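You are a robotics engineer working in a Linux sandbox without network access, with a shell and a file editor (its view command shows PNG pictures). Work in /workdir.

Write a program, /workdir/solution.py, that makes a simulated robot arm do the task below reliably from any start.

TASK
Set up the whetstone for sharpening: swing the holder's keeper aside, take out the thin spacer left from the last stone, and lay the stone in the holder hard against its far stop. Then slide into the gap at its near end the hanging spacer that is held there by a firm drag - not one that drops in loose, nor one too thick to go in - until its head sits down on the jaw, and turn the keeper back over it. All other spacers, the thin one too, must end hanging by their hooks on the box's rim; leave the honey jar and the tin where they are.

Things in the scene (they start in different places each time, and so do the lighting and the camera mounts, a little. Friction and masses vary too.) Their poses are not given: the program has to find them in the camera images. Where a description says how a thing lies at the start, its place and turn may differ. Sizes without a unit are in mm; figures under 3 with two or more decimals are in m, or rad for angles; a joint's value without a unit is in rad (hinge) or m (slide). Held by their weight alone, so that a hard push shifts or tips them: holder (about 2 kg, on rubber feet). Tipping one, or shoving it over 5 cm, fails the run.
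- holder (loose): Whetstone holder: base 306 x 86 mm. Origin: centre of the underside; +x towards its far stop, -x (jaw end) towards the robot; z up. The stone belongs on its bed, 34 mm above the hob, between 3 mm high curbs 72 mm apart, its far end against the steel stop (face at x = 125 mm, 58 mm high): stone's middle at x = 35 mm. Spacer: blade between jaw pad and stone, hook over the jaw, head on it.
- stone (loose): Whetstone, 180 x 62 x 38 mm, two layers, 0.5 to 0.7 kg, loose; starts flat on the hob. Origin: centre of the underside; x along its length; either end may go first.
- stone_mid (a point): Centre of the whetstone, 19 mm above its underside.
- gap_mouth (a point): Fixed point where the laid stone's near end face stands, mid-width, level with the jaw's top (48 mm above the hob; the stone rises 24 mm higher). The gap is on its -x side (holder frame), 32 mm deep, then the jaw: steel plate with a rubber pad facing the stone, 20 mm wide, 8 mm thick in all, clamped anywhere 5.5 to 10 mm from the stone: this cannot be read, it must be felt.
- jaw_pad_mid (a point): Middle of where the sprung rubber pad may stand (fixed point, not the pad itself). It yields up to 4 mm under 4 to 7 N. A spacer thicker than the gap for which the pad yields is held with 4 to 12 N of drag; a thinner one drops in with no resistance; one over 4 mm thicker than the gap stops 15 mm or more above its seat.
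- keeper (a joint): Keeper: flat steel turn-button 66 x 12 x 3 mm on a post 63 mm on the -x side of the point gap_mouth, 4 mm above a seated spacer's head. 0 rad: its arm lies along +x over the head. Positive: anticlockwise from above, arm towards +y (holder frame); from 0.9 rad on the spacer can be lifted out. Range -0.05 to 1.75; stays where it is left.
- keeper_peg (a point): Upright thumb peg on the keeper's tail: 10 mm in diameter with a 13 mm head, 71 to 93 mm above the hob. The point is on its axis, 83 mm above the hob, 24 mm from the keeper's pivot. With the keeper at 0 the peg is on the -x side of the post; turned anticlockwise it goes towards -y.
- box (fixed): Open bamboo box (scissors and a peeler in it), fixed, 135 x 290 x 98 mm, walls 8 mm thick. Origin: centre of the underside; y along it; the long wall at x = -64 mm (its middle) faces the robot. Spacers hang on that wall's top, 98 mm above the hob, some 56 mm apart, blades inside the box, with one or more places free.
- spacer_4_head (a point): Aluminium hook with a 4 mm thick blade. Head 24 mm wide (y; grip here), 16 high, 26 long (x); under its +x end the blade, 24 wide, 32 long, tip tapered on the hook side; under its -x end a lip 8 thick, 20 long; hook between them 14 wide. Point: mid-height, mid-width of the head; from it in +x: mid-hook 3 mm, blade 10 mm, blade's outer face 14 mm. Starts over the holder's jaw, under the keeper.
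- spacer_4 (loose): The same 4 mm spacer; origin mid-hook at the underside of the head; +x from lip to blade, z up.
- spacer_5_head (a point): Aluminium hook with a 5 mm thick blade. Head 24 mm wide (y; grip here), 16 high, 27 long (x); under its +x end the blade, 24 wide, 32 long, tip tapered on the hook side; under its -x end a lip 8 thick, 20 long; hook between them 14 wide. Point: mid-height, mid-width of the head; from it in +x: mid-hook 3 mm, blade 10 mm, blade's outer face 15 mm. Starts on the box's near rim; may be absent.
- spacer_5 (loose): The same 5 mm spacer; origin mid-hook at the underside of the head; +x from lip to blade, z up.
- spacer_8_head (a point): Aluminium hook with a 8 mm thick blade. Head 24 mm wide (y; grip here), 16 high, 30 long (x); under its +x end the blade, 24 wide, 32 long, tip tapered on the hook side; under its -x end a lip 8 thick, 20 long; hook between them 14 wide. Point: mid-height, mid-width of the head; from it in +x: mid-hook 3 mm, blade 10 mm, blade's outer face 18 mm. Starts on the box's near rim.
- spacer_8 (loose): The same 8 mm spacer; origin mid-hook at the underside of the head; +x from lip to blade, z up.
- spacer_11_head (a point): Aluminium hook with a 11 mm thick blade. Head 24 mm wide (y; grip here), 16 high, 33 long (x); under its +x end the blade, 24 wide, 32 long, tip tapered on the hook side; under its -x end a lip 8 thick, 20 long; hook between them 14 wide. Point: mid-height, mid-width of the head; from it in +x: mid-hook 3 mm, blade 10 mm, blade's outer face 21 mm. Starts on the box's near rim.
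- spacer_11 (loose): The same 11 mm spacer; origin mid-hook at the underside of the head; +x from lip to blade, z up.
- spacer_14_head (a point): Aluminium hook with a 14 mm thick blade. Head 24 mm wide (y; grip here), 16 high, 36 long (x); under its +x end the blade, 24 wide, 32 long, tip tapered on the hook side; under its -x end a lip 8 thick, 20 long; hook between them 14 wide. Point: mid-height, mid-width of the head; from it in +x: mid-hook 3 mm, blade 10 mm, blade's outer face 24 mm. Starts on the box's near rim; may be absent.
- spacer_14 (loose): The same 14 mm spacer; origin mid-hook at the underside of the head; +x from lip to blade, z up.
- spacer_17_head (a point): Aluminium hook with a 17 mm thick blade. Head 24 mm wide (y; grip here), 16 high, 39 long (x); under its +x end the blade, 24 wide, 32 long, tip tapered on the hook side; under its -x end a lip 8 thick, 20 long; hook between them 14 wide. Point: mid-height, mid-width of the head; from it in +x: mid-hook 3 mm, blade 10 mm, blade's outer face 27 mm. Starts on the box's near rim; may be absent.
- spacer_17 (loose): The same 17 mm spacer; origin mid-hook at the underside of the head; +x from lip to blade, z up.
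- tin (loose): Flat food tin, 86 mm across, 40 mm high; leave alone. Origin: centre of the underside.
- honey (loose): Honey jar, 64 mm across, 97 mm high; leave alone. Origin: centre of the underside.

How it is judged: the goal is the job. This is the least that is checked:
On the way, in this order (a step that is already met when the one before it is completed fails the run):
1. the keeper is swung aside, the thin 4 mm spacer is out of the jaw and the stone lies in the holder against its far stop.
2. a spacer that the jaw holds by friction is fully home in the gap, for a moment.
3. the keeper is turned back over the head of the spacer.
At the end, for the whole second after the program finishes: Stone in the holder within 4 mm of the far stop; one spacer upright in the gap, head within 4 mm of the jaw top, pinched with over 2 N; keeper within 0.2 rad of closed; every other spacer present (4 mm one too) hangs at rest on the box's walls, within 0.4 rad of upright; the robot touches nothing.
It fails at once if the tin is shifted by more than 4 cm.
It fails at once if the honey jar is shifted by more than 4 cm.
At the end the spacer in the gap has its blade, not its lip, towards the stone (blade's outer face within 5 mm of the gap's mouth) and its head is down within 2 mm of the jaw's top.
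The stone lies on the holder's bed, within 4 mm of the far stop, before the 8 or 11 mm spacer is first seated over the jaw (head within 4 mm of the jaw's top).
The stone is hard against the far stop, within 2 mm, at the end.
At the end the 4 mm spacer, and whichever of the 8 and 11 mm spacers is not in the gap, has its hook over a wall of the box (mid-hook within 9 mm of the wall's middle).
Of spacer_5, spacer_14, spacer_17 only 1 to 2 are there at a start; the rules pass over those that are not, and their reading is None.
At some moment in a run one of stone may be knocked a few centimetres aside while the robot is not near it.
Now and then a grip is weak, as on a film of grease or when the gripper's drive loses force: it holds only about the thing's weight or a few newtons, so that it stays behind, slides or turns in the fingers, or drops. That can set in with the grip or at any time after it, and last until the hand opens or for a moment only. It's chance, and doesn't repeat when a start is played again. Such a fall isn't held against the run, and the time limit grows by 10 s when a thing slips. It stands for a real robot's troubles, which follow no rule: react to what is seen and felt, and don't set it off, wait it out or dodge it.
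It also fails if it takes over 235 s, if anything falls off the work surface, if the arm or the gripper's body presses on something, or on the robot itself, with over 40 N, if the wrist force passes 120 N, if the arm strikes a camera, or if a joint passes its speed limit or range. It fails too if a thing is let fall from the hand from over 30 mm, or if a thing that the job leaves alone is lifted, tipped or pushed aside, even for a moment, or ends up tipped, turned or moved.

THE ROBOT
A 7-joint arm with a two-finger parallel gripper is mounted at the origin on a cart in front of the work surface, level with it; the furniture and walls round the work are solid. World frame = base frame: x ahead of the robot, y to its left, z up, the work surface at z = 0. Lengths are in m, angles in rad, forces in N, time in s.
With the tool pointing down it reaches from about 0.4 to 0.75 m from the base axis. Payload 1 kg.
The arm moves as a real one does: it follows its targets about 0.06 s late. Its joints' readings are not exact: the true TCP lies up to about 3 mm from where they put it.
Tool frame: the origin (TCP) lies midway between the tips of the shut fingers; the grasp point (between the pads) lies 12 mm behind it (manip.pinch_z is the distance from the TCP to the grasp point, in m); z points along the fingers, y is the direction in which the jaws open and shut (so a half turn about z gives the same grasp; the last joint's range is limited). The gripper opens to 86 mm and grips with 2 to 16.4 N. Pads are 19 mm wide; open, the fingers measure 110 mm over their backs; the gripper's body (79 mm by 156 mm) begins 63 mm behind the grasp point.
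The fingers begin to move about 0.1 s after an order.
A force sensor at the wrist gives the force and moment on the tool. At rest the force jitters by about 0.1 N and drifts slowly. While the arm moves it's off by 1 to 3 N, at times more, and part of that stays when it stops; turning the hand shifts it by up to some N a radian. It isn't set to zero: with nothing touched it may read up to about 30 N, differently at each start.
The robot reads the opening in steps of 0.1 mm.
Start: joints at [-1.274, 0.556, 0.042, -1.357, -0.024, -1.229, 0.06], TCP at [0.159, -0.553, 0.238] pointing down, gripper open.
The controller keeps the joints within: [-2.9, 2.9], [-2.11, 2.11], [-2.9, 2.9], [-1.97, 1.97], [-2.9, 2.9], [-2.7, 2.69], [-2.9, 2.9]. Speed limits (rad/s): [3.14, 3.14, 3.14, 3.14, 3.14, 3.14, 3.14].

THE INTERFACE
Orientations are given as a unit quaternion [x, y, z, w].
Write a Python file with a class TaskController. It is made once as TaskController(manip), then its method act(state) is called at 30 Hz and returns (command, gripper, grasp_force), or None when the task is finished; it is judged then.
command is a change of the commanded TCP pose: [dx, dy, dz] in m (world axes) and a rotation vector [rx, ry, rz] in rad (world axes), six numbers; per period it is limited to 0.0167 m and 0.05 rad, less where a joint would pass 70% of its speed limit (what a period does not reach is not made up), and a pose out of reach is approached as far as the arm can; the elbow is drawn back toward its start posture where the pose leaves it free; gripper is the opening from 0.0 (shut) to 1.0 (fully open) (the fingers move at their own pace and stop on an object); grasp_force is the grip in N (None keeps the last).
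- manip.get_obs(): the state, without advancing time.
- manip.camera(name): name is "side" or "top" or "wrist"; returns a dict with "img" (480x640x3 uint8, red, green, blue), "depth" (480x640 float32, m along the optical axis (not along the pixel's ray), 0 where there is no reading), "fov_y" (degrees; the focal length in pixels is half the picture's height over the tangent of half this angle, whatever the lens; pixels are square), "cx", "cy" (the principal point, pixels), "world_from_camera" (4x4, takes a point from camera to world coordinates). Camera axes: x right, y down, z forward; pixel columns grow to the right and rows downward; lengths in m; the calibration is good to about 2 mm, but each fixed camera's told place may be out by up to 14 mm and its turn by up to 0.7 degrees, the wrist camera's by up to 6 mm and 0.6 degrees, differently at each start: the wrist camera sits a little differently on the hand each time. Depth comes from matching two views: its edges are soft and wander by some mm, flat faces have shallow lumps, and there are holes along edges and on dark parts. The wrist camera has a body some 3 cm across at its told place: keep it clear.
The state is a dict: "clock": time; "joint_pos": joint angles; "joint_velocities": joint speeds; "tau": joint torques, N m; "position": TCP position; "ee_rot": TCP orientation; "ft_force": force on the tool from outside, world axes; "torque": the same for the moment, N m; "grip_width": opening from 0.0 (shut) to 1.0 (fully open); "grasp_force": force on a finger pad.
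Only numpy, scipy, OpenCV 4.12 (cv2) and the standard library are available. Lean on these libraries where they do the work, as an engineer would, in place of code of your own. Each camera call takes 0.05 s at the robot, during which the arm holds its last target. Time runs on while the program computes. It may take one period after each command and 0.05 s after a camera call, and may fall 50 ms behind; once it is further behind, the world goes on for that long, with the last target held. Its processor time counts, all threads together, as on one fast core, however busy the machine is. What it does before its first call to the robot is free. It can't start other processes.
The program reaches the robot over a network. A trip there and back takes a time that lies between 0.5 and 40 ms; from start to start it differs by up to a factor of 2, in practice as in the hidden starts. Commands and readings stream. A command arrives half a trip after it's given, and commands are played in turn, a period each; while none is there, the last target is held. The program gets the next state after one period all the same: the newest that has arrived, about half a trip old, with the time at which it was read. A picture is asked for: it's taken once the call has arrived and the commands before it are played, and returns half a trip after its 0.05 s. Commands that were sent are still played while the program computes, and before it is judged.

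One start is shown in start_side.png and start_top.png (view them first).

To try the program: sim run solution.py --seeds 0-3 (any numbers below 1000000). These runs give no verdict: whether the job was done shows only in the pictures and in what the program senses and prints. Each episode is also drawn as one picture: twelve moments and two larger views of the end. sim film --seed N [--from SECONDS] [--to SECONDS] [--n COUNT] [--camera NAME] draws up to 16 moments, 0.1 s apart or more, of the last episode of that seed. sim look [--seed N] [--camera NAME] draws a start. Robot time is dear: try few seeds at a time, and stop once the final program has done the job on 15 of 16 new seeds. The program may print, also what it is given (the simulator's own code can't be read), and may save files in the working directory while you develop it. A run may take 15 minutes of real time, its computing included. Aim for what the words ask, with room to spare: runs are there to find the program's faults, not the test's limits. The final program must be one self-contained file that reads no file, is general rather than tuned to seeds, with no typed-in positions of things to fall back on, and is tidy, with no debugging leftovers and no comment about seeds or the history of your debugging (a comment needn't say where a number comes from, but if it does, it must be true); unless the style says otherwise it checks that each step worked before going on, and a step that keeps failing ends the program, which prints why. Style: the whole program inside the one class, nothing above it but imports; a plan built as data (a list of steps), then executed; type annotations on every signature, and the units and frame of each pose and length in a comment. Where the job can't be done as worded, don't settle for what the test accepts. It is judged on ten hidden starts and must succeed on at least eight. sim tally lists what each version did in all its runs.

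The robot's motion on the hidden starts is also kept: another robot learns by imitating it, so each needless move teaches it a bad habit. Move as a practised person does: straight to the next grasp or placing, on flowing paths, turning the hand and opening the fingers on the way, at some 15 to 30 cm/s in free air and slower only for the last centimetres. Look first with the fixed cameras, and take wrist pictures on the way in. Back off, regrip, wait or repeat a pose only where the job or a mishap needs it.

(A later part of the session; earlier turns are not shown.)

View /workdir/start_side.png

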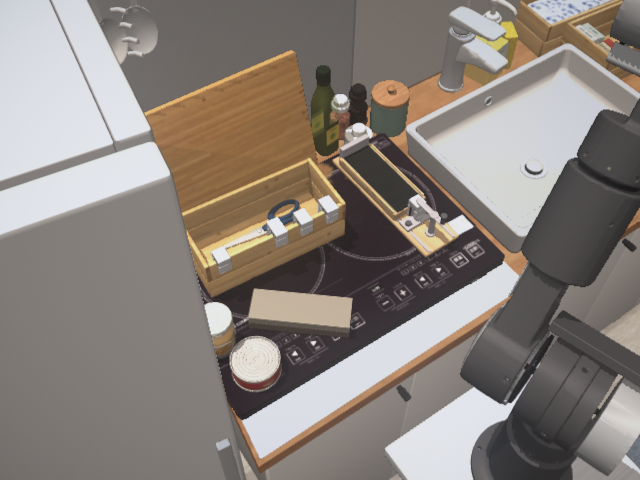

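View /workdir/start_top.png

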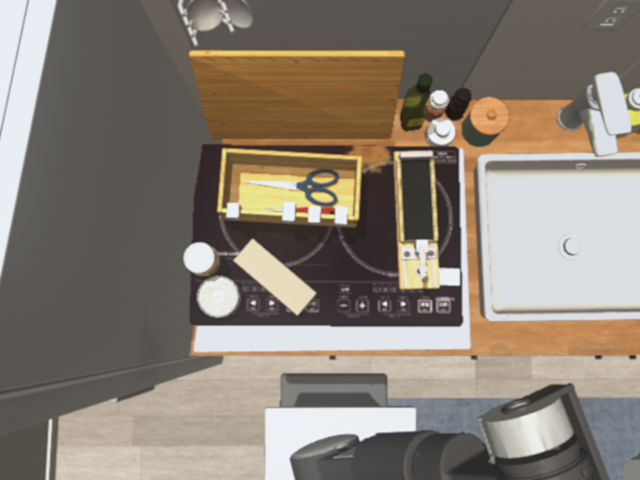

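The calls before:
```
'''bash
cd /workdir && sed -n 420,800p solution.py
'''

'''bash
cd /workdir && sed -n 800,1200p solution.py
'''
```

```text
        self._check_stone(picture)
        entry = self.BLADE_LENGTH + 0.004
        yield from self._go(at(0.003, 0.062), self.BRISK)
        if (yield from self._feel(at(0.0025, entry), 2 * self.SLOW, 4.0)):
            raise self.Fault("the blade met something above the gap")
        tare = self._force(5)
        if not (yield from self._feel(at(-0.010, entry), self.CREEP, 1.6, tare)):
            raise self.Fault("the blade did not find the stone's end")
        peak, drag, height = yield from self._slide_down(tare)
        print(f"{spacer.thickness * 1000:.0f} mm spacer: {peak:.1f} N to enter, {drag:.1f} N of drag")
        if height > 0.006:
            raise self.Fault(f"the spacer stopped {height * 1000:.0f} mm above its seat")
        spacer.frame, spacer.place = self._hand() @ self.held, "jaw"
        if height < -0.003:
            raise self.Fault("the fingers slid down the spacer")
        if peak < 4.0 or drag < 1.5:
            return False
        yield from self._release(0.040)
        yield from self._approach(self._above(0.058), self.BRISK)
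        if not self._see_spacer(self._snap(), spacer) or not self._seated(spacer):
            raise self.Fault("the spacer's head is not down on the jaw")
        return True

    def _slide_down(self, tare: np.ndarray) -> Motion:
        """Push the spacer down into the gap, yielding sideways; `tare` is the free wrist force.

        Returns the peak force past the pad and the drag after it, N, and how far
        above its seat the head stopped, m.
        """
        along = self.holder[:3, 0]
        peak, drags = 0.0, []
        for _ in range(150):
            force = self._force(2) - tare
            height = (self._hand() @ self.held)[2, 3] - self.JAW_Z
            if 0.004 < height < 0.025:
                peak = max(peak, force[2])
            if 0.002 < height < 0.010:
                drags.append(force[2] - 0.4 * abs(force @ along))  # less the friction of leaning on one side
            drag = float(np.median(drags)) if drags else float(force[2])
            if force[2] > 19.0 or height < -0.004 or (height < 0.002 and force[2] > drag + 5.5):
                break
            lean = 1.0 if height > 0.026 else 0.0  # N against the stone, until the tip is in the gap
            self._give(along * np.sign(force @ along + lean) * max(abs(force @ along + lean) - 0.4, 0.0))
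            self.goal[2] -= self.PERIOD * np.clip(3 * (height - 0.003), 0.010, 0.028)
            yield from self._tick(pressing="xz")
        # Stand where the hand is; the sideways offset that left it free of force becomes trim.
        here = self._pose(self._hand())
        self.trim[:2] += self.goal[:2] - here[:2]
        self._halt(np.r_[here[:3], self.goal[3:]])
        return peak, drag, height

    # ----------------------------------------------------------------- stone

    def _on_bed(self) -> bool:
        _, y, z = self._local(self.holder, self.stone[:3, 3])
        return abs(z - self.BED_Z) < 0.0015 and abs(y) < 0.009 and self.stone[2, 2] > np.cos(0.025)

    def _check_stone(self, picture: Picture) -> None:
        """See that the stone lies on the bed, against the stop."""
        self.stone_place = "loose"
        frame = self._measure_stone(picture, self.stone, 0.014)
        if frame is None:
            raise self.Fault("the stone is not seen on the bed")
        self.stone = frame
        if not self._on_bed():
            raise self.Fault("the stone does not lie flat on the bed")
        stop = self.STOP_X + (self._edge(picture, self.holder, self.STOP_BACK, 0.003, "colour") or 0.0)
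        short = stop - self.STONE[0] / 2 - self._local(self.holder, self.stone[:3, 3])[0]
        if short > 0.0009:
            raise self.Fault(f"the stone is {short * 1000:.1f} mm short of the stop")
        self.stone_place = "laid"

    def _obstacles(self) -> np.ndarray:
        """Points on top of the tall things round the stone, m, world."""
        ys, xs = np.linspace(-0.145, 0.145, 49), np.linspace(-0.0675, 0.0675, 23)
        rim = [(xs[0], y, self.RIM_Z) for y in ys] + [(x, y, self.RIM_Z) for x in xs for y in ys[[0, -1]]]
        head = list(itertools.product((self.LIP_X, 0.0, 0.020), (-0.012, 0.0, 0.012), (self.HEAD_Z,)))
        peg = [(x, y, 0.093 - self.PEG_GRIP_Z) for x in (-0.006, 0.006) for y in (-0.006, 0.006)]
        parts = [(self.box, rim), (self._at_peg(self.keeper), peg)] + [(s.frame, head) for s in self._spacers_at("rim")]
        return np.vstack([self._world(frame, np.array(points)) for frame, points in parts])

    def _hand_clearance(self, hand: np.ndarray, obstacles: np.ndarray) -> float:
        """Least distance, m, from the open hand to the points; -1 if the arm cannot safely be there."""
        wrist = hand[:3, 3] + self.WRIST_HEIGHT * hand[:3, 2]
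        if wrist[0] < self.INNER_REACH + 0.35 * np.clip(wrist[1], -0.13, 0.0):
            return -1.0
        x, y, z = self._local(hand, obstacles).T
        gaps = np.array([[np.maximum(x0 - x, x - x1), np.abs(y) - half, low - z] for x0, x1, half, low in self.HAND])
        return float((np.linalg.norm(np.maximum(gaps, 0), axis=1) + np.minimum(gaps.max(axis=1), 0)).min())

    def _plan_stone_grip(self) -> tuple:
        """Hand frames at which to go in over the stone and to grip it.

        They differ if the stone lies too near the box or the robot: the hand then goes in
        leaning, and one finger rakes the stone sideways while the hand straightens.
        """
        obstacles, slack, margin = self._obstacles(), 0.0085, 0.003
        pitches = (0.0, 0.15, -0.15, 0.3, -0.3, 0.45, -0.45)
        shifts = np.arange(-0.072, 0.073, 0.004)
        options = sorted((3 * (abs(s) > slack) + 100 * abs(s) + 6 * abs(p), s, p) for s in shifts for p in pitches)
        for _, shift, pitch in options:
            grip = self.stone @ self._frame(0, shift, self.STONE_GRIP_Z, pitch=pitch)
            if self._hand_clearance(grip, obstacles) > margin:
                break
        else:
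            raise self.Fault("there is no room to grip the stone")
        if abs(shift) <= slack:
            return grip, grip
        side, entries = np.sign(shift), []
        for roll, pitch in itertools.product((0.0, 0.09, 0.18, 0.27), pitches):
            entry = (self.stone @ self._frame(0, side * 0.007, 0.030 - 0.043 * roll, roll=-side * roll)
                     @ self._frame(pitch=pitch))
            entries.append((min(self._hand_clearance(entry, obstacles), margin), -2 * roll - abs(pitch), entry))
        return entries[max((*entry[:2], i) for i, entry in enumerate(entries))[2]][2], grip

    def _take_stone(self) -> Motion:
        """Find the stone where it lies now and grip it across its middle."""
        self.opening = self.OPENING
        for height in (0.165, 0.280):
            x, y = max(self.stone[0, 3], self.INNER_REACH + 0.01), self.stone[1, 3]
            yield from self._arc_to(self._frame(x, y, height, self._yaw(self.stone)), self.FAST)
            if self._see_stone(self._snap()):
                break
        else:
            raise self.Fault("the stone is not seen lying on a broad face")
        entry, grip = self._plan_stone_grip()
        up = self.stone[:3, 2]
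        for height in (0.100, 0.032):
            yield from self._go(self._frame(*up * height) @ entry, self.CARRY if entry is grip else self.NEAR)
        yield from self._feel(entry, 2 * self.SLOW, 7.0)
        if self._local(self.stone, self._hand()[:3, 3])[2] > max(0.025, self._local(self.stone, entry[:3, 3])[2] + 0.004):
            raise self.Fault("the hand met something beside the stone")
        if entry is not grip:
            yield from self._go(self._frame(*up * (up @ (entry - grip)[:3, 3])) @ grip, 1.5 * self.SLOW)
            yield from self._feel(grip, 1.5 * self.SLOW, 7.0)
        yield from self._close(0.058, 0.066, self.GRIP)
        self.held, self.held_width = self._in_fingers(self._hand(), self.stone), self._width()
        self.stone_place = "hand"

    def _carry_path(self, target: np.ndarray) -> list:
        """Stone frames that lead to above `target`: low and round the box if there is room."""
        start, end = self._pose(self._hand() @ self.held), self._pose(target)
        start[2] = end[2] = max(start[2], 0.084)  # the underside clears the keeper and the tin
        start[4:] = 0.0
        obstacles = self._obstacles()
        for back, turned, part in itertools.product(np.arange(0.0, 0.11, 0.02), (0.5, 0.75, 0.25, 1.0), (0.5, 0.75)):
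            via = start + (end - start) * [part, part, 0, turned, 0, 0]
            via[:3] -= back * self.box[:3, 0]
            poses = np.vstack([np.linspace(start, via, 8)[2:], np.linspace(via, end, 8)])
            gaps = [np.abs(self._local(self._frame(*pose), obstacles)[:, :2]) - np.array(self.STONE[:2]) / 2
                    for pose in poses]
            if np.hypot(*via[:2]) > 0.41 and np.linalg.norm(np.maximum(gaps, 0), axis=-1).min() > 0.014:
                return [self._frame(*pose) for pose in (start, via, end)]
        start[2] = end[2] = 0.140
        return [self._frame(*start), self._frame(*end)]

    def _over_bed(self, short: float, height: float) -> np.ndarray:
        """Stone frame `short` of the stop and `height` over the bed, m."""
        return self.holder @ self._frame(self.STOP_X - self.STONE[0] / 2 - short, 0, self.BED_Z + height)

    def _carry_stone(self) -> Motion:
        """Lift the stone, see that it sits still in the hand, and bring it over the bed."""
        gripped = self.held
        yield from self._approach(self._above(0.020), 2 * self.SLOW)
        self._see_held_stone(self._snap())
        _, _, slid, _, turned, _ = self._pose(np.linalg.inv(gripped) @ self.held)
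        if abs(slid) > 0.003 or abs(turned) > 0.06:
            raise self.Fault("the stone slides in the fingers")
        path = self._carry_path(self._over_bed(0.003, 0.0))
        for frame in path[:-1]:
            yield from self._go(self._holding(frame), self.CARRY)
        yield from self._approach(self._holding(path[-1]), self.CARRY)
        self._see_held_stone(self._snap())
        yield from self._go(self._holding(self._over_bed(0.0028, 0.033)), self.NEAR)

    def _lower_stone(self) -> Motion:
        """Bring the stone between stop and jaw to just over the bed, shifting it if it catches on either."""
        short = 0.0028
        if self._on_bed():
            yield from self._go(self._above(0.004), self.SLOW)
            yield from self._go(self._holding(self._over_bed(short, 0.004)), self.SLOW)
            yield from self._settle()
            return
        for _ in range(3):
            yield from self._feel(self._holding(self._over_bed(short, 0.0035)), self.SLOW, 4.0)
            height = (self._hand() @ self.held)[2, 3]
            if height < self.BED_Z + 0.008:
                return
            yield from self._go(self._above(0.004), self.SLOW)
            short += 0.002 if height > (self.STOP_Z + self.JAW_Z) / 2 else -0.002
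            yield from self._go(self._holding(self._over_bed(short, height + 0.004 - self.BED_Z)), self.SLOW)
        raise self.Fault("the stone does not go down between stop and jaw")

    def _push_stone_home(self) -> Motion:
        """Feel the stop with the stone, then let it down along the stop until the bed bears it."""
        along, tare = self.holder[:3, 0], self._force(8)
        if not (yield from self._feel(self._frame(*along * 0.020) @ self._above(0.0), self.CREEP, 2.5, tare)):
            raise self.Fault("the stone did not reach the stop")
        for _ in range(60):
            force = self._force(2) - tare
            if force[2] > 5.0 and (self._hand() @ self.held)[2, 3] < self.BED_Z + 0.0015 or force[2] > 10.0:
                break
            self._give((force + 4.0 * along) * [1, 1, 0])
            self.goal[2] -= self.PERIOD * self.CREEP
            yield from self._tick(pressing="xyz")
        self._halt(self._past_target(self.LAG))
        for _ in range(4):  # ease the push, so that the hand does not spring when it opens
            self._give((self._force(1) - tare) * [1, 1, 0])
            yield from self._tick(pressing="xyz")

    # ---------------------------------------------------------------- motion

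    def _hand(self) -> np.ndarray:
        """Measured hand frame."""
        frame = np.eye(4)
        frame[:3, :3] = Rotation.from_quat(self.state["ee_rot"]).as_matrix()
        frame[:3, 3] = np.array(self.state["position"]) - [0, 0, self.floor]
        return frame @ self.FLIP

    def _width(self) -> float:
        """Measured opening, m."""
        return self.state["grip_width"] * self.OPENING

    def _force(self, count: int) -> np.ndarray:
        """Mean of the latest wrist forces, N, world axes."""
        return np.mean(list(self.forces)[-count:], axis=0)

    def _above(self, height: float) -> np.ndarray:
        """Hand frame `height`, m, straight above the present goal."""
        return self._frame(z=height) @ self._frame(*self.goal)

    def _holding(self, frame: np.ndarray) -> np.ndarray:
        """Hand frame that puts the carried thing at `frame`."""
        return frame @ np.linalg.inv(self.held)

    def _in_fingers(self, hand: np.ndarray, frame: np.ndarray) -> np.ndarray:
        """Frame, in the hand frame, of a thing gripped at `frame`: the pads centre and square it."""
        x, _, z, _, pitch, _ = self._pose(np.linalg.inv(hand) @ frame)
        return self._frame(x, 0, z, pitch=pitch)

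    def _past_target(self, age: float) -> np.ndarray:
        """The target pose of `age` s ago."""
        history = np.array(self.targets)
        return np.array([np.interp(self.state["clock"] - age, history[:, 0], c) for c in history[:, 1:].T])

    def _halt(self, pose: np.ndarray) -> None:
        """Drop the rest of the path and stand at `pose`."""
        self.goal = pose.copy()
        self.trail.extend([pose.copy()] * self.SMOOTHING)
        self.targets.append(np.r_[self.state["clock"] - 1e-6, pose])

    def _give(self, force: np.ndarray) -> None:
        """Let the path yield a little, at once, to `force`, N, world axes."""
        shift = np.r_[np.clip(force * 0.00028, -0.0012, 0.0012), 0, 0, 0]
        self.goal = self.goal + shift
        self.trail.extend([pose + shift for pose in self.trail])

    def _tick(self, pressing: str = "") -> Motion:
        """Send one period's command and trim the arm's error, except along the world axes `pressing`."""
        if self.held_width is not None and self._width() < self.held_width - 0.005:
            self.held_width = None
            raise self.Fault("the thing slipped out of the fingers")
        self.trail.append(self.goal.copy())
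        target = np.average(self.trail, axis=0, weights=np.hanning(self.SMOOTHING + 4)[2:-2])
        self.targets.append(np.r_[self.state["clock"], target])
        rates = np.abs(target - self._past_target(0.2)) / 0.2 / [1, 1, 1, 5, 5, 5]
        gains = 0.12 / (1 + (rates / 0.01) ** 2) / (1 + (np.linalg.norm(rates) / 0.11) ** 4)
        gains *= [axis not in pressing for axis in "xyz"] + [pressing != "xyz"] * 3
        self.trim = np.clip(self.trim + gains * (self._past_target(self.LAG) - self._pose(self._hand())), -0.03, 0.03)
        wanted = self._frame(*(target + self.trim))
        move = wanted[:3, 3] - self.sent[:3, 3]
        turn = Rotation.from_matrix(wanted[:3, :3] @ self.sent[:3, :3].T).as_rotvec()
        share = 1 / max(1.0, np.linalg.norm(move) / 0.015, np.linalg.norm(turn) / 0.048)
        self.sent[:3, 3] += move * share
        self.sent[:3, :3] = Rotation.from_rotvec(turn * share).as_matrix() @ self.sent[:3, :3]
        yield np.r_[move, turn] * share, self.opening / self.OPENING, self.squeeze

    def _leaned(self, hand: np.ndarray) -> np.ndarray:
        """The hand frame, tipped about the TCP as far as keeps the wrist's housing off the fridge."""
        wrist = self._local(self.fridge, hand[:3, 3] + self.WRIST_HEIGHT * hand[:3, 2])
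        angle = max(wrist[1] + self.WRIST_ROOM, 0.0) / self.WRIST_HEIGHT
        leaned = self._frame(z=0.018 * angle) @ hand  # the lower fingertip stays about as high
        leaned[:3, :3] = Rotation.from_rotvec(angle * self.fridge[:3, 0]).as_matrix() @ hand[:3, :3]
        return leaned

    def _leg(self, hand: np.ndarray, speed: float) -> np.ndarray:
        """Poses, one per period, on the straight way from the present goal to a hand frame."""
        end = self._pose(self._leaned(hand))
        step = end - self.goal
        duration = max(np.linalg.norm(step[:3]) / speed, abs(step[3]) / self.TURN, np.linalg.norm(step[4:]) / self.TILT)
        return np.linspace(self.goal, end, int(np.ceil(duration / self.PERIOD - 0.3)) + 1)[1:]

    def _go(self, hand: np.ndarray, speed: float) -> Motion:
        """Head for a hand frame at `speed`, m/s; the next move blends in without a stop."""
        for self.goal in self._leg(hand, speed):
            yield from self._tick()
            if len(self.forces) > 12 and np.linalg.norm(self._force(2) - self.forces[-12]) > 22.0:
                raise self.Fault("the hand ran into something")

    def _approach(self, hand: np.ndarray, speed: float) -> Motion:
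        """Head for a hand frame and ease off near it, ready for a picture."""
        yield from self._go(hand, speed)
        for _ in range(self.SMOOTHING // 2 + 1):
            yield from self._tick()

    def _arc_to(self, hand: np.ndarray, speed: float) -> Motion:
        """Approach a hand frame over the top of the box and what hangs on it."""
        start, end = self.goal.copy(), self._pose(hand)
        distance = np.linalg.norm(end[:2] - start[:2])
        for part in ((0.2, 0.7) if distance > 0.04 else ()):
            via = start + (end - start) * part
            via[2] = max(via[2], 0.150 if self.held_width is None else 0.172)
            yield from self._go(self._frame(*via), speed)
        yield from self._approach(hand, speed)

    def _settle(self) -> Motion:
        """Let the hand arrive at its goal."""
        for _ in range(self.SMOOTHING):
            yield from self._tick()

    def _feel(self, hand: np.ndarray, speed: float, limit: float, tare: Optional[np.ndarray] = None) -> Motion:
        """Move to a hand frame, but stop and return True if resisted by `limit`, N.

        The force is taken against `tare`, N, world axes, or else against its recent past.
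        """
        way = hand[:3, 3] - self.goal[:3]
        way /= max(np.linalg.norm(way), 1e-9)
        poses = self._leg(hand, speed)
        for count in range(len(poses) + 3 * self.SMOOTHING):
            if count < len(poses):
                self.goal = poses[count]
            elif count >= len(poses) + self.SMOOTHING and np.linalg.norm(self._hand()[:3, 3] - self.goal[:3]) < 0.0025:
                break
            yield from self._tick(pressing="" if tare is None else "x" if abs(way[2]) < 0.5 else "xz")
            free = np.median(list(self.forces)[-12:-3], axis=0) if tare is None else tare
            if (free - self._force(2)) @ way > limit:
                self._halt(self._past_target(self.LAG + self.PERIOD))
                return True
        return False

    def _close(self, least: float, most: float, force: float) -> Motion:
        """Shut the fingers on something between `least` and `most` wide, m."""
        self.opening, self.squeeze = 0.0, force
        widths = []
        while len(widths) < 8 or (np.ptp(widths[-3:]) > 0.0002 and len(widths) < 45):
            yield from self._tick(pressing="xyz")
            widths.append(self._width())
        if not least < widths[-1] < most:
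            raise self.Fault(f"the fingers closed to {widths[-1] * 1000:.0f} mm")

    def _release(self, opening: float) -> Motion:
        """Open the fingers to `opening`, m, and wait until they are clear."""
        clear = min(self._width() + 0.006, opening - 0.002)
        self.opening, self.held_width = opening, None
        for _ in range(20):
            yield from self._tick(pressing="xyz")
            if self._width() > clear:
                break
        self.forces.extend([self.forces[-1]] * len(self.forces))

    # ------------------------------------------------------------ top camera

    def _picture(self, shot: dict, camera: np.ndarray, stride: int = 1) -> Picture:
        """Turn a camera's reply into world points, given the camera's frame."""
        depth = shot["depth"][::stride, ::stride]
        rows, columns = shot["depth"].shape
        focal = rows / 2 / np.tan(np.radians(shot["fov_y"]) / 2)
        u = ((np.arange(0, columns, stride) - shot["cx"]) / focal).astype(np.float32)
        v = ((np.arange(0, rows, stride) - shot["cy"]) / focal).astype(np.float32)[:, None]
        depth = np.where(depth > 0, depth, np.float32(np.nan))
        points = cv2.transform(cv2.merge([u * depth, v * depth, depth]), camera[:3])
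        return self.Picture(shot["img"][::stride, ::stride], points, camera, focal, np.array([shot["cx"], shot["cy"]]))

    def _hob_plane(self, picture: Picture, about: np.ndarray, band: float, noise: float) -> Optional[tuple]:
        """Fit the hob among the points within `band` of z = 0, m.

        Returns the rotation that levels it and its height, m, under the point `about`.
        """
        colour = picture.image.astype(int)
        points = picture.points[(np.abs(picture.points[..., 2]) < band) & (colour[..., 1] < colour[..., 2] + 12)]
        if len(points) < 400:
```

```text
        if len(points) < 400:
            return None
        counts, bins = np.histogram(points[:, 2], 12)
        terms = np.c_[points[:, :2] - about[:2], np.ones(len(points))]
        plane = np.array([0, 0, bins[counts.argmax():][:2].mean()])
        for tolerance in np.array([3.0, 2.0, 1.3, 1.0]) * noise:
            close = np.abs(terms @ plane - points[:, 2]) < tolerance
            plane = np.linalg.lstsq(terms[close], points[close, 2], rcond=None)[0]
        if np.linalg.eigvalsh(np.cov(terms[close, :2].T))[0] < 0.03 ** 2:
            return None
        return Rotation.from_rotvec([-plane[1], plane[0], 0]).as_matrix(), float(plane[2])

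    def _points_from_above(self) -> np.ndarray:
        """The top camera's points, m, world, levelled on the hob."""
        shot = self.manip.camera("top")
        camera = np.array(shot["world_from_camera"])
        hob = self._hob_plane(self._picture(shot, camera, 4), camera[:3, 3], 0.025, 0.004)
        if hob is None:
            raise self.Fault("the top camera does not see the hob")
        camera[:3, :3] = hob[0] @ camera[:3, :3]
        camera[2, 3] -= hob[1]
        return self._picture(shot, camera).points.reshape(-1, 3)

    def _wall_beside_box(self, points: np.ndarray) -> np.ndarray:
        """Frame on the upright face that stands left of the box at the height of the wrist."""
        x, y, z = points.T
        face = points[(np.abs(x - self.box[0, 3] + 0.08) < 0.12) & (y > self.box[1, 3]) & (z > 0.2) & (z < 0.55)]
        if len(face) < 200:
            return self._frame(y=2.0)  # nothing there: beyond the arm's reach
        slope, offset = np.polyfit(face[:, 0], face[:, 1], 1)
        return self._frame(y=offset, yaw=np.arctan(slope))

    def _height_map(self, points: np.ndarray) -> np.ndarray:
        """Heights over the hob, m, on the map's grid."""
        cells = (points[:, :2] - self.MAP_ORIGIN) / self.CELL
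        inside = ((cells >= 0) & (cells < self.MAP_SIZE)).all(axis=1)
        heights = np.full(self.MAP_SIZE, -1.0, np.float32)
        np.maximum.at(heights, tuple(cells[inside].astype(int).T), points[inside, 2])
        heights = np.where(heights < -0.9, cv2.dilate(heights, np.ones((3, 3))), heights)
        return np.where((heights > 0) & (heights < 0.135), heights, 0)  # taller things are furniture

    def _make_templates(self, name: str, yaws: np.ndarray) -> list:
        """Spectra with which `_match` compares a shape, at each yaw, with the height map."""
        x, y = np.meshgrid(*(np.fft.fftfreq(n, 1 / n) * self.CELL for n in self.MAP_SIZE), indexing="ij")
        templates = []
        for yaw in yaws:
            u, v = np.cos(yaw) * x + np.sin(yaw) * y, np.cos(yaw) * y - np.sin(yaw) * x
            heights, weights = np.zeros(self.MAP_SIZE), np.zeros(self.MAP_SIZE)
            for x0, x1, y0, y1, height in self.SHAPES[name]:
                patch = (u >= x0) & (u <= x1) & (v >= y0) & (v <= y1)
                heights[patch], weights[patch] = height, 1.0
            weights /= weights.sum()
            spectra = [fft.rfft2(a.astype(np.float32)).conj() for a in (weights, weights * heights)]
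            templates.append((yaw, *spectra, (weights * heights ** 2).sum()))
        return templates

    def _match(self, heights: np.ndarray, name: str) -> np.ndarray:
        """Frame at which a shape differs least from the height map."""
        plain, squared = fft.rfft2(heights), fft.rfft2(heights ** 2)
        fits = []
        for yaw, weights, weighted, energy in self.templates[name]:
            misfit = fft.irfft2(squared * weights - 2 * plain * weighted) + energy
            fits.append((misfit.min(), misfit.argmin(), yaw))
        misfit, cell, yaw = min(fits)
        if np.sqrt(misfit) > 0.6 * max(patch[4] for patch in self.SHAPES[name]):
            raise self.Fault(f"the top camera does not see the {name}")
        x, y = self.MAP_ORIGIN + (np.array(np.unravel_index(cell, self.MAP_SIZE)) + 0.5) * self.CELL
        return self._frame(x, y, 0, (yaw + np.pi / 2) % np.pi - np.pi / 2)

    def _rack_from_above(self, heights: np.ndarray) -> np.ndarray:
        """Where heads stand out over the box's near wall: y, m, box frame."""
        x, y = np.meshgrid(self.WALL_X + np.arange(-0.012, 0.017, 0.004), np.arange(-0.150, 0.151, 0.002))
        cells = (self._world(self.box, np.dstack([x, y, 0 * x]))[..., :2] - self.MAP_ORIGIN) / self.CELL - 0.5
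        profile = ndimage.map_coordinates(heights, cells.transpose(2, 0, 1), order=1).max(axis=1)
        peaks, _ = signal.find_peaks(ndimage.uniform_filter1d(profile, 7), height=0.101, distance=18)
        return y[peaks, 0]

    # ---------------------------------------------------------- wrist camera

    def _calibrate_wrist(self, shot: dict) -> None:
        """Find the camera's true place on the hand from the outlines of the open, amber pads."""
        self.told_mount = np.linalg.inv(self._hand()) @ shot["world_from_camera"]
        picture = self._picture(shot, self.told_mount)
        near = cv2.dilate(((shot["depth"] > 0) & (shot["depth"] < 0.2)).astype(np.uint8), np.ones((7, 7)))
        amber = cv2.morphologyEx(near * (shot["img"][..., 2] < 0.62 * shot["img"][..., 0]),
                                 cv2.MORPH_OPEN, np.ones((5, 5)))
        outlines = sorted(cv2.findContours(amber, cv2.RETR_EXTERNAL, cv2.CHAIN_APPROX_SIMPLE)[0], key=cv2.contourArea)
        if len(outlines) < 2:
            raise self.Fault("the wrist camera does not see the pads")
        turns = np.arange(24) * np.pi / 12
        directions = np.array([np.cos(turns), np.sin(turns)])
        seen = np.array([(outline[:, 0] @ directions).max(axis=0) + 0.5 for outline in outlines[-2:]])
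        seen = seen[np.argsort(seen[:, 0])]
        corners = np.array(list(itertools.product(*self.PAD)))
        pads = np.array([corners * [1, 1, -1], corners * [1, -1, -1]])  # left, right; hand frame

        def place(error: np.ndarray) -> np.ndarray:
            """The mount moved by [x, y, z, yaw], mm and mrad, hand frame."""
            return self._frame(*error / 1000) @ self.told_mount

        def misfit(error: np.ndarray) -> np.ndarray:
            picture.camera = place(error)
            return ((self._project(picture, pads) @ directions).max(axis=1) - seen).ravel()

        self.mount = place(optimize.least_squares(misfit, np.zeros(4), loss="soft_l1").x)

    def _snap(self) -> Picture:
        """Take a wrist picture; with the hand empty, level it on the hob and note the hob's height."""
        shot = self.manip.camera("wrist")
        hand = self._frame(z=-self.floor) @ shot["world_from_camera"] @ np.linalg.inv(self.told_mount)
        level = hand.copy()
        if self.held_width is None:
            hob = self._hob_plane(self._picture(shot, hand @ self.mount, 6), hand[:3, 3], 0.010, 0.0012)
            if hob is not None:
                self.floor += hob[1]
                hand[2, 3] = level[2, 3] = hand[2, 3] - hob[1]
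                level[:3, :3] = hob[0] @ hand[:3, :3]
        picture = self._picture(shot, level @ self.mount)
        picture.hand = hand
        return picture

    def _project(self, picture: Picture, points: np.ndarray) -> np.ndarray:
        """Pixels (column, row) of points given in m, world."""
        seen = self._local(picture.camera, points)
        return seen[..., :2] / seen[..., 2:] * picture.focal + picture.centre

    def _points_in(self, picture: Picture, frame: np.ndarray, low: tuple, high: tuple) -> np.ndarray:
        """The picture's points inside a box from `low` to `high`; all m, in `frame`."""
        corners = self._project(picture, self._world(frame, np.array(list(itertools.product(*zip(low, high))))))
        (u0, v0), (u1, v1) = np.clip([corners.min(axis=0), corners.max(axis=0)], 0, 9999).astype(int)
        points = self._local(frame, picture.points[v0:v1, u0:u1].reshape(-1, 3))
        return points[((points > low) & (points < high)).all(axis=1)]

    def _edge(self, picture: Picture, frame: np.ndarray, edge: tuple, reach: float, cue: str) -> Optional[float]:
        """How far outward of its expected place a level edge is seen, m, within `reach`.

        By the cue "depth" the edge is where the surface falls away; by "colour", the sharpest change.
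        """
        by_colour = cue == "colour"
        start, end = np.array([*edge[:2], edge[4]]), np.array([*edge[2:4], edge[4]])
        outward = np.array([end[1] - start[1], start[0] - end[0], 0]) / np.linalg.norm(end - start)
        pitch, half = (0.0002, 4) if by_colour else (0.0005, 6)
        across = np.arange(-reach - half * pitch, reach + (half + 0.5) * pitch, pitch)
        grid = np.linspace(start, end, 9)[:, None] + across[:, None] * outward
        pixels = self._project(picture, self._world(frame, grid)).astype(np.float32)
        surface = cv2.remap(picture.points, pixels, None, cv2.INTER_NEAREST, borderValue=(9.0, 9.0, 9.0))
        heights = self._local(frame, surface)[..., 2] - edge[4]
        hidden = (heights > 0.005) | (surface[..., 0] == 9.0)
        if by_colour:
            clear = ~hidden.any(axis=1)
            if clear.sum() < 5 or (np.abs(heights) < 0.004).mean() < 0.15:
                return None
            colours = np.log(cv2.remap(picture.image, pixels, None, cv2.INTER_LINEAR)[clear] + 15.0)
            kernel = np.r_[np.ones(half), 0, -np.ones(half)] / half
            score = np.linalg.norm(np.median(ndimage.convolve1d(colours, kernel, axis=1), axis=0), axis=1)
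        else:
            level = np.where(hidden, np.nan, np.abs(heights) < 0.005).mean(axis=0)
            score = np.nan_to_num(ndimage.convolve1d(level, np.r_[-np.ones(half), 0, np.ones(half)] / half))
            score = score * (1 - 0.2 * np.abs(across) / reach)
        best = half + int(score[half:-half].argmax())
        if score[best] < (0.06 if by_colour else 0.55) or not half < best < len(score) - half - 1:
            return None
        weights = np.maximum(score[best - half:best + half + 1] - 0.7 * score[best], 0)
        return float(np.average(across[best - half:best + half + 1], weights=weights))

    def _align(self, picture: Picture, frame: np.ndarray, edges: list, reach: float, cue: str) -> Optional[np.ndarray]:
        """Shift and turn a frame in its own plane so that its edges meet those seen."""
        rows, offsets = [], []
        eye = self._local(frame, picture.camera[:3, 3])[:2]
        for x0, y0, x1, y1, z in edges:
            length = np.hypot(x1 - x0, y1 - y0)
            outward = np.array([y1 - y0, x0 - x1]) / length
            if cue == "colour" and (eye - [x0, y0]) @ outward > 0.004:
                continue  # seen from outside it is a faint crease, not an outline
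            cuts = np.linspace([x0, y0], [x1, y1], max(round(length / 0.018), 1) + 1)
            for a, b in zip(cuts, cuts[1:]):
                offset = self._edge(picture, frame, (*a, *b, z), reach, cue)
                if offset is not None:
                    x, y = (a + b) / 2
                    rows.append([*outward, x * outward[1] - y * outward[0]])
                    offsets.append(offset)
        if len(offsets) < 4:
            return None
        rows, offsets = np.array(rows), np.array(offsets)
        weights = np.ones(len(offsets))
        for scale in np.geomspace(reach / 2, 0.001 if cue == "depth" else 0.0003, 8):
            normal = (rows.T * weights) @ rows + np.diag([1e-3, 1e-3, 1e-5])
            step = np.linalg.solve(normal, (rows.T * weights) @ offsets)
            weights = 1 / (1 + ((rows @ step - offsets) / scale) ** 2)
        return frame @ self._frame(step[0], step[1], 0, step[2])

    def _track(self, picture: Picture, frame: np.ndarray, steps: list, lines: list, reach: float) -> Optional[np.ndarray]:
        """Refine a frame by its steps in depth, within `reach`, m, then by its lines in colour."""
        for distance in ((reach, 0.008) if reach > 0.010 else (reach,)):
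            frame = self._align(picture, frame, steps, distance, "depth")
            if frame is None:
                return None
        sharp = self._align(picture, frame, lines, 0.003, "colour")
        return frame if sharp is None else sharp

    def _lay_on(self, picture: Picture, frame: np.ndarray, low: tuple, high: tuple) -> Optional[np.ndarray]:
        """Raise and tilt a frame so that the plane midway up the box from `low` to `high`
        (m, in the frame) becomes the surface seen in that box."""
        points = self._points_in(picture, frame, low, high)
        points = points[::len(points) // 3000 + 1]
        if len(points) < 60:
            return None
        terms, close = np.c_[points[:, :2], np.ones(len(points))], np.ones(len(points), bool)
        for _ in range(5):
            plane = np.linalg.lstsq(terms[close], points[close, 2], rcond=None)[0]
            misses = np.abs(terms @ plane - points[:, 2])
            close = misses < max(0.0008, 2 * np.median(misses))
        lean = self._frame(z=plane[2], pitch=-np.arctan(plane[0]), roll=np.arctan(plane[1]))
        return frame @ lean @ self._frame(z=-(low[2] + high[2]) / 2)

    def _see_holder(self, picture: Picture, reach: float = 0.008) -> None:
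        frame = self._track(picture, self.holder, self.HOLDER_BASE + self.HOLDER_BED,
                            self.HOLDER_BASE + self.HOLDER_MAT, reach)
        if reach > 0.010:
            if frame is None:
                raise self.Fault("the wrist camera does not see the holder")
            self.holder = frame
        elif frame is not None:
            # A close view shows too short a piece to better the yaw, unless the holder has turned.
            turned = self._yaw(frame) - self._yaw(self.holder)
            end = self._frame(-0.100)
            self.holder = frame @ end @ self._frame(yaw=-turned if abs(turned) < 0.012 else 0.0) @ np.linalg.inv(end)

    def _see_keeper(self, picture: Picture) -> None:
        """Read the keeper's angle from its arm."""
        pivot = self.holder @ self._frame(self.PIVOT_X)
        x, y, _ = self._points_in(picture, pivot, (-0.015, -0.015, 0.0685), (0.048, 0.048, 0.075)).T
        arm = (np.hypot(x, y) > 0.022) & (np.hypot(x, y) < 0.045)
        if arm.sum() > 300:
            self.keeper = float(np.median(np.arctan2(y, x)[arm]))

    def _see_box(self, picture: Picture, reach: float = 0.008) -> None:
        frame = self._track(picture, self.box, self.BOX_RIM_IN_DEPTH, self.BOX_RIM, reach)
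        if frame is not None:
            for spacer in self._spacers_at("rim"):
                if spacer.thickness is None:
                    spacer.frame = frame @ np.linalg.inv(self.box) @ spacer.frame
            self.box = frame
        elif reach > 0.010:
            raise self.Fault("the wrist camera does not see the box")

    def _see_rack(self, picture: Picture) -> None:
        """Refine the box, and measure each spacer that the picture shows on its rim."""
        self._see_box(picture, reach=0.020)
        heads = self._points_in(picture, self._on_rim(0.0), (-0.010, -0.140, 0.012), (0.010, 0.140, 0.020))
        counts, bins = np.histogram(heads[:, 1], np.arange(-0.140, 0.141, 0.002))
        labels, _ = ndimage.label(counts > 25)
        for (run,) in ndimage.find_objects(labels):
            if run.stop - run.start < 9:
                continue
            y = (bins[run.start] + bins[run.stop]) / 2
            known = [s for s in self._spacers_at("rim") if abs(self._rim_y(s.frame) - y) < 0.028]
            spacer = known[0] if known else self.Spacer(self._on_rim(y), "rim")
            spacer.frame = self._on_rim(y)
            if self._see_spacer(picture, spacer) and not known:
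                self.spacers.append(spacer)

    def _measure_spacer(self, picture: Picture, frame: np.ndarray, spacer: Spacer, gripped: bool) -> Optional[np.ndarray]:
        """Frame of a spacer that is roughly at `frame`; also notes its blade's thickness."""
        top = self._lay_on(picture, frame, (-0.009, -0.007, self.HEAD_Z - 0.012), (0.005, 0.007, self.HEAD_Z + 0.012))
        if top is None:
            return None
        _, _, rise, _, pitch, _ = self._pose(np.linalg.inv(frame) @ top)
        if abs(pitch) < 0.06:  # too slight a tilt to tell on so small a face
            top = frame @ self._frame(z=rise)
        head = self._points_in(picture, top, (-0.024, -0.008, self.HEAD_Z - 0.0015), (0.034, 0.008, self.HEAD_Z + 0.0015))
        if len(head) < 100:
            return None
        back, front = np.percentile(head[:, 0], (1, 99)) + [-0.001, 0.001]
        ends = [self._edge(picture, top, (x, side * -0.008, x, side * 0.008, self.HEAD_Z), 0.003, "colour")
                for x, side in ((back, -1), (front, 1))]
        back, front = back - (ends[0] or 0.0), front + (ends[1] or 0.0)
        reading = front - back - (self.HOOK_X - self.LIP_X)
        if None not in ends and 0.002 < reading < 0.019:
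            spacer.readings.append(reading)
        top = top @ self._frame(x=back - self.LIP_X)
        if gripped:
            return top
        head = self._points_in(picture, top, (-0.011, -0.019, self.HEAD_Z - 0.0015), (0.007, 0.019, self.HEAD_Z + 0.0015))
        return top @ self._frame(y=np.percentile(head[:, 1], (3, 97)).mean()) if len(head) > 100 else None

    def _see_spacer(self, picture: Picture, spacer: Spacer) -> bool:
        frame = self._measure_spacer(picture, spacer.frame, spacer, gripped=False)
        if frame is not None:
            spacer.frame = frame
        return frame is not None

    def _see_held_spacer(self, picture: Picture, spacer: Spacer) -> None:
        frame = self._measure_spacer(picture, picture.hand @ self.held, spacer, gripped=True)
        if frame is None:
            raise self.Fault("the spacer is not seen in the fingers")
        self.held = self._in_fingers(picture.hand, frame)

    def _measure_stone(self, picture: Picture, frame: np.ndarray, reach: float) -> Optional[np.ndarray]:
        """Frame of the stone, which is within `reach`, m, of `frame`."""
        for band in (0.020, 0.004):
            frame = self._lay_on(picture, frame, (-0.075, -0.020, self.STONE[2] - band), (0.075, 0.020, self.STONE[2] + band))
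            if frame is None:
                return None
        for distance in (reach, 0.006):
            frame = self._align(picture, frame, self.STONE_TOP, distance, "depth")
            if frame is None:
                return None
        # Colour places the ends more sharply; at the sides it would confuse the stone with the curbs.
        shifts = []
        for end, y in itertools.product((-1, 1), (-0.019, 0.0, 0.019)):
            edge = (end * self.STONE[0] / 2, y - end * 0.009, end * self.STONE[0] / 2, y + end * 0.009, self.STONE[2])
            offset = self._edge(picture, frame, edge, 0.003, "colour")
            shifts += [] if offset is None else [end * offset]
        return frame @ self._frame(x=np.median(shifts)) if len(shifts) > 1 else frame

    def _flat_patches(self, picture: Picture) -> list:
        """Connected, upward-facing surfaces that are not hob, holder, box or hand: points, m, world."""
        points = cv2.medianBlur(np.nan_to_num(picture.points[::2, ::2], nan=-9.0), 5)[::2, ::2]
        normals = np.cross(np.gradient(points, axis=0), np.gradient(points, axis=1))
        flat = normals[..., 2] > 0.8 * np.linalg.norm(normals, axis=2)
        flat &= (points[..., 2] > 0.018) & (points[..., 2] < picture.hand[2, 3] - 0.030)
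        flat &= (np.abs(self._local(self.holder, points)) > (0.157, 0.047, 0.043)).any(axis=2)
        flat &= (np.abs(self._local(self.box, points)) > (0.072, 0.150, 0.200)).any(axis=2)
        labels, count = ndimage.label(flat)
        sizes = np.bincount(labels.ravel())
        return [points[labels == label] for label in range(1, count + 1) if sizes[label] > 25]

    def _see_stone(self, picture: Picture) -> bool:
        """Find the stone's broad face anywhere in the picture, level or aslant."""
        guess = None
        for patch in self._flat_patches(picture):
            normal = np.linalg.eigh(np.cov(patch.T))[1][:, 0]
            plane = self._frame(*patch.mean(axis=0))
            plane[:3, :3] = Rotation.align_vectors(normal * np.sign(normal[2]), [0, 0, 1])[0].as_matrix()
            (x, y), sides, turn = cv2.minAreaRect(self._local(plane, patch)[:, :2].astype(np.float32))
            if 0.046 < min(sides) < 0.074 and max(sides) > 0.100:
                yaw = np.radians(turn) + (np.pi / 2 if sides[0] < sides[1] else 0.0)
                yaw -= np.pi * np.round((yaw - 0.9 * self._yaw(picture.hand)) / np.pi)
                guess = plane @ self._frame(x, y, -self.STONE[2], yaw)
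        # Against the tin, which is as high, it makes no patch of its own.
        frame = self._measure_stone(picture, self.stone if guess is None else guess, 0.045)
        if frame is None:
            return False
        top = self._points_in(picture, frame, (-0.084, -0.025, -0.050), (0.084, 0.025, self.STONE[2] + 0.003))
        if np.mean(top[:, 2] > self.STONE[2] - 0.003) < 0.95:
            return False
        self.stone = frame
        return True

    def _see_held_stone(self, picture: Picture) -> None:
        frame = self._measure_stone(picture, picture.hand @ self.held, 0.012)
        if frame is None:
            raise self.Fault("the stone is not seen in the fingers")
        self.held = self._in_fingers(picture.hand, frame)

    # -------------------------------------------------------------- geometry

    @staticmethod
    def _frame(x: float = 0.0, y: float = 0.0, z: float = 0.0,
               yaw: float = 0.0, pitch: float = 0.0, roll: float = 0.0) -> np.ndarray:
        frame = np.eye(4)
        frame[:3, :3] = Rotation.from_euler("ZYX", [yaw, pitch, roll]).as_matrix()
        frame[:3, 3] = x, y, z
        return frame

    @staticmethod
    def _pose(frame: np.ndarray) -> np.ndarray:
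        return np.r_[frame[:3, 3], Rotation.from_matrix(frame[:3, :3]).as_euler("ZYX")]

    @staticmethod
    def _yaw(frame: np.ndarray) -> float:
        return float(np.arctan2(frame[1, 0], frame[0, 0]))

    @staticmethod
    def _world(frame: np.ndarray, points: np.ndarray) -> np.ndarray:
        """Points given in `frame`, in the world."""
        return points @ frame[:3, :3].T + frame[:3, 3]

    @staticmethod
    def _local(frame: np.ndarray, points: np.ndarray) -> np.ndarray:
        """Points given in the world, in `frame`."""
        return (points - frame[:3, 3]) @ frame[:3, :3]
```

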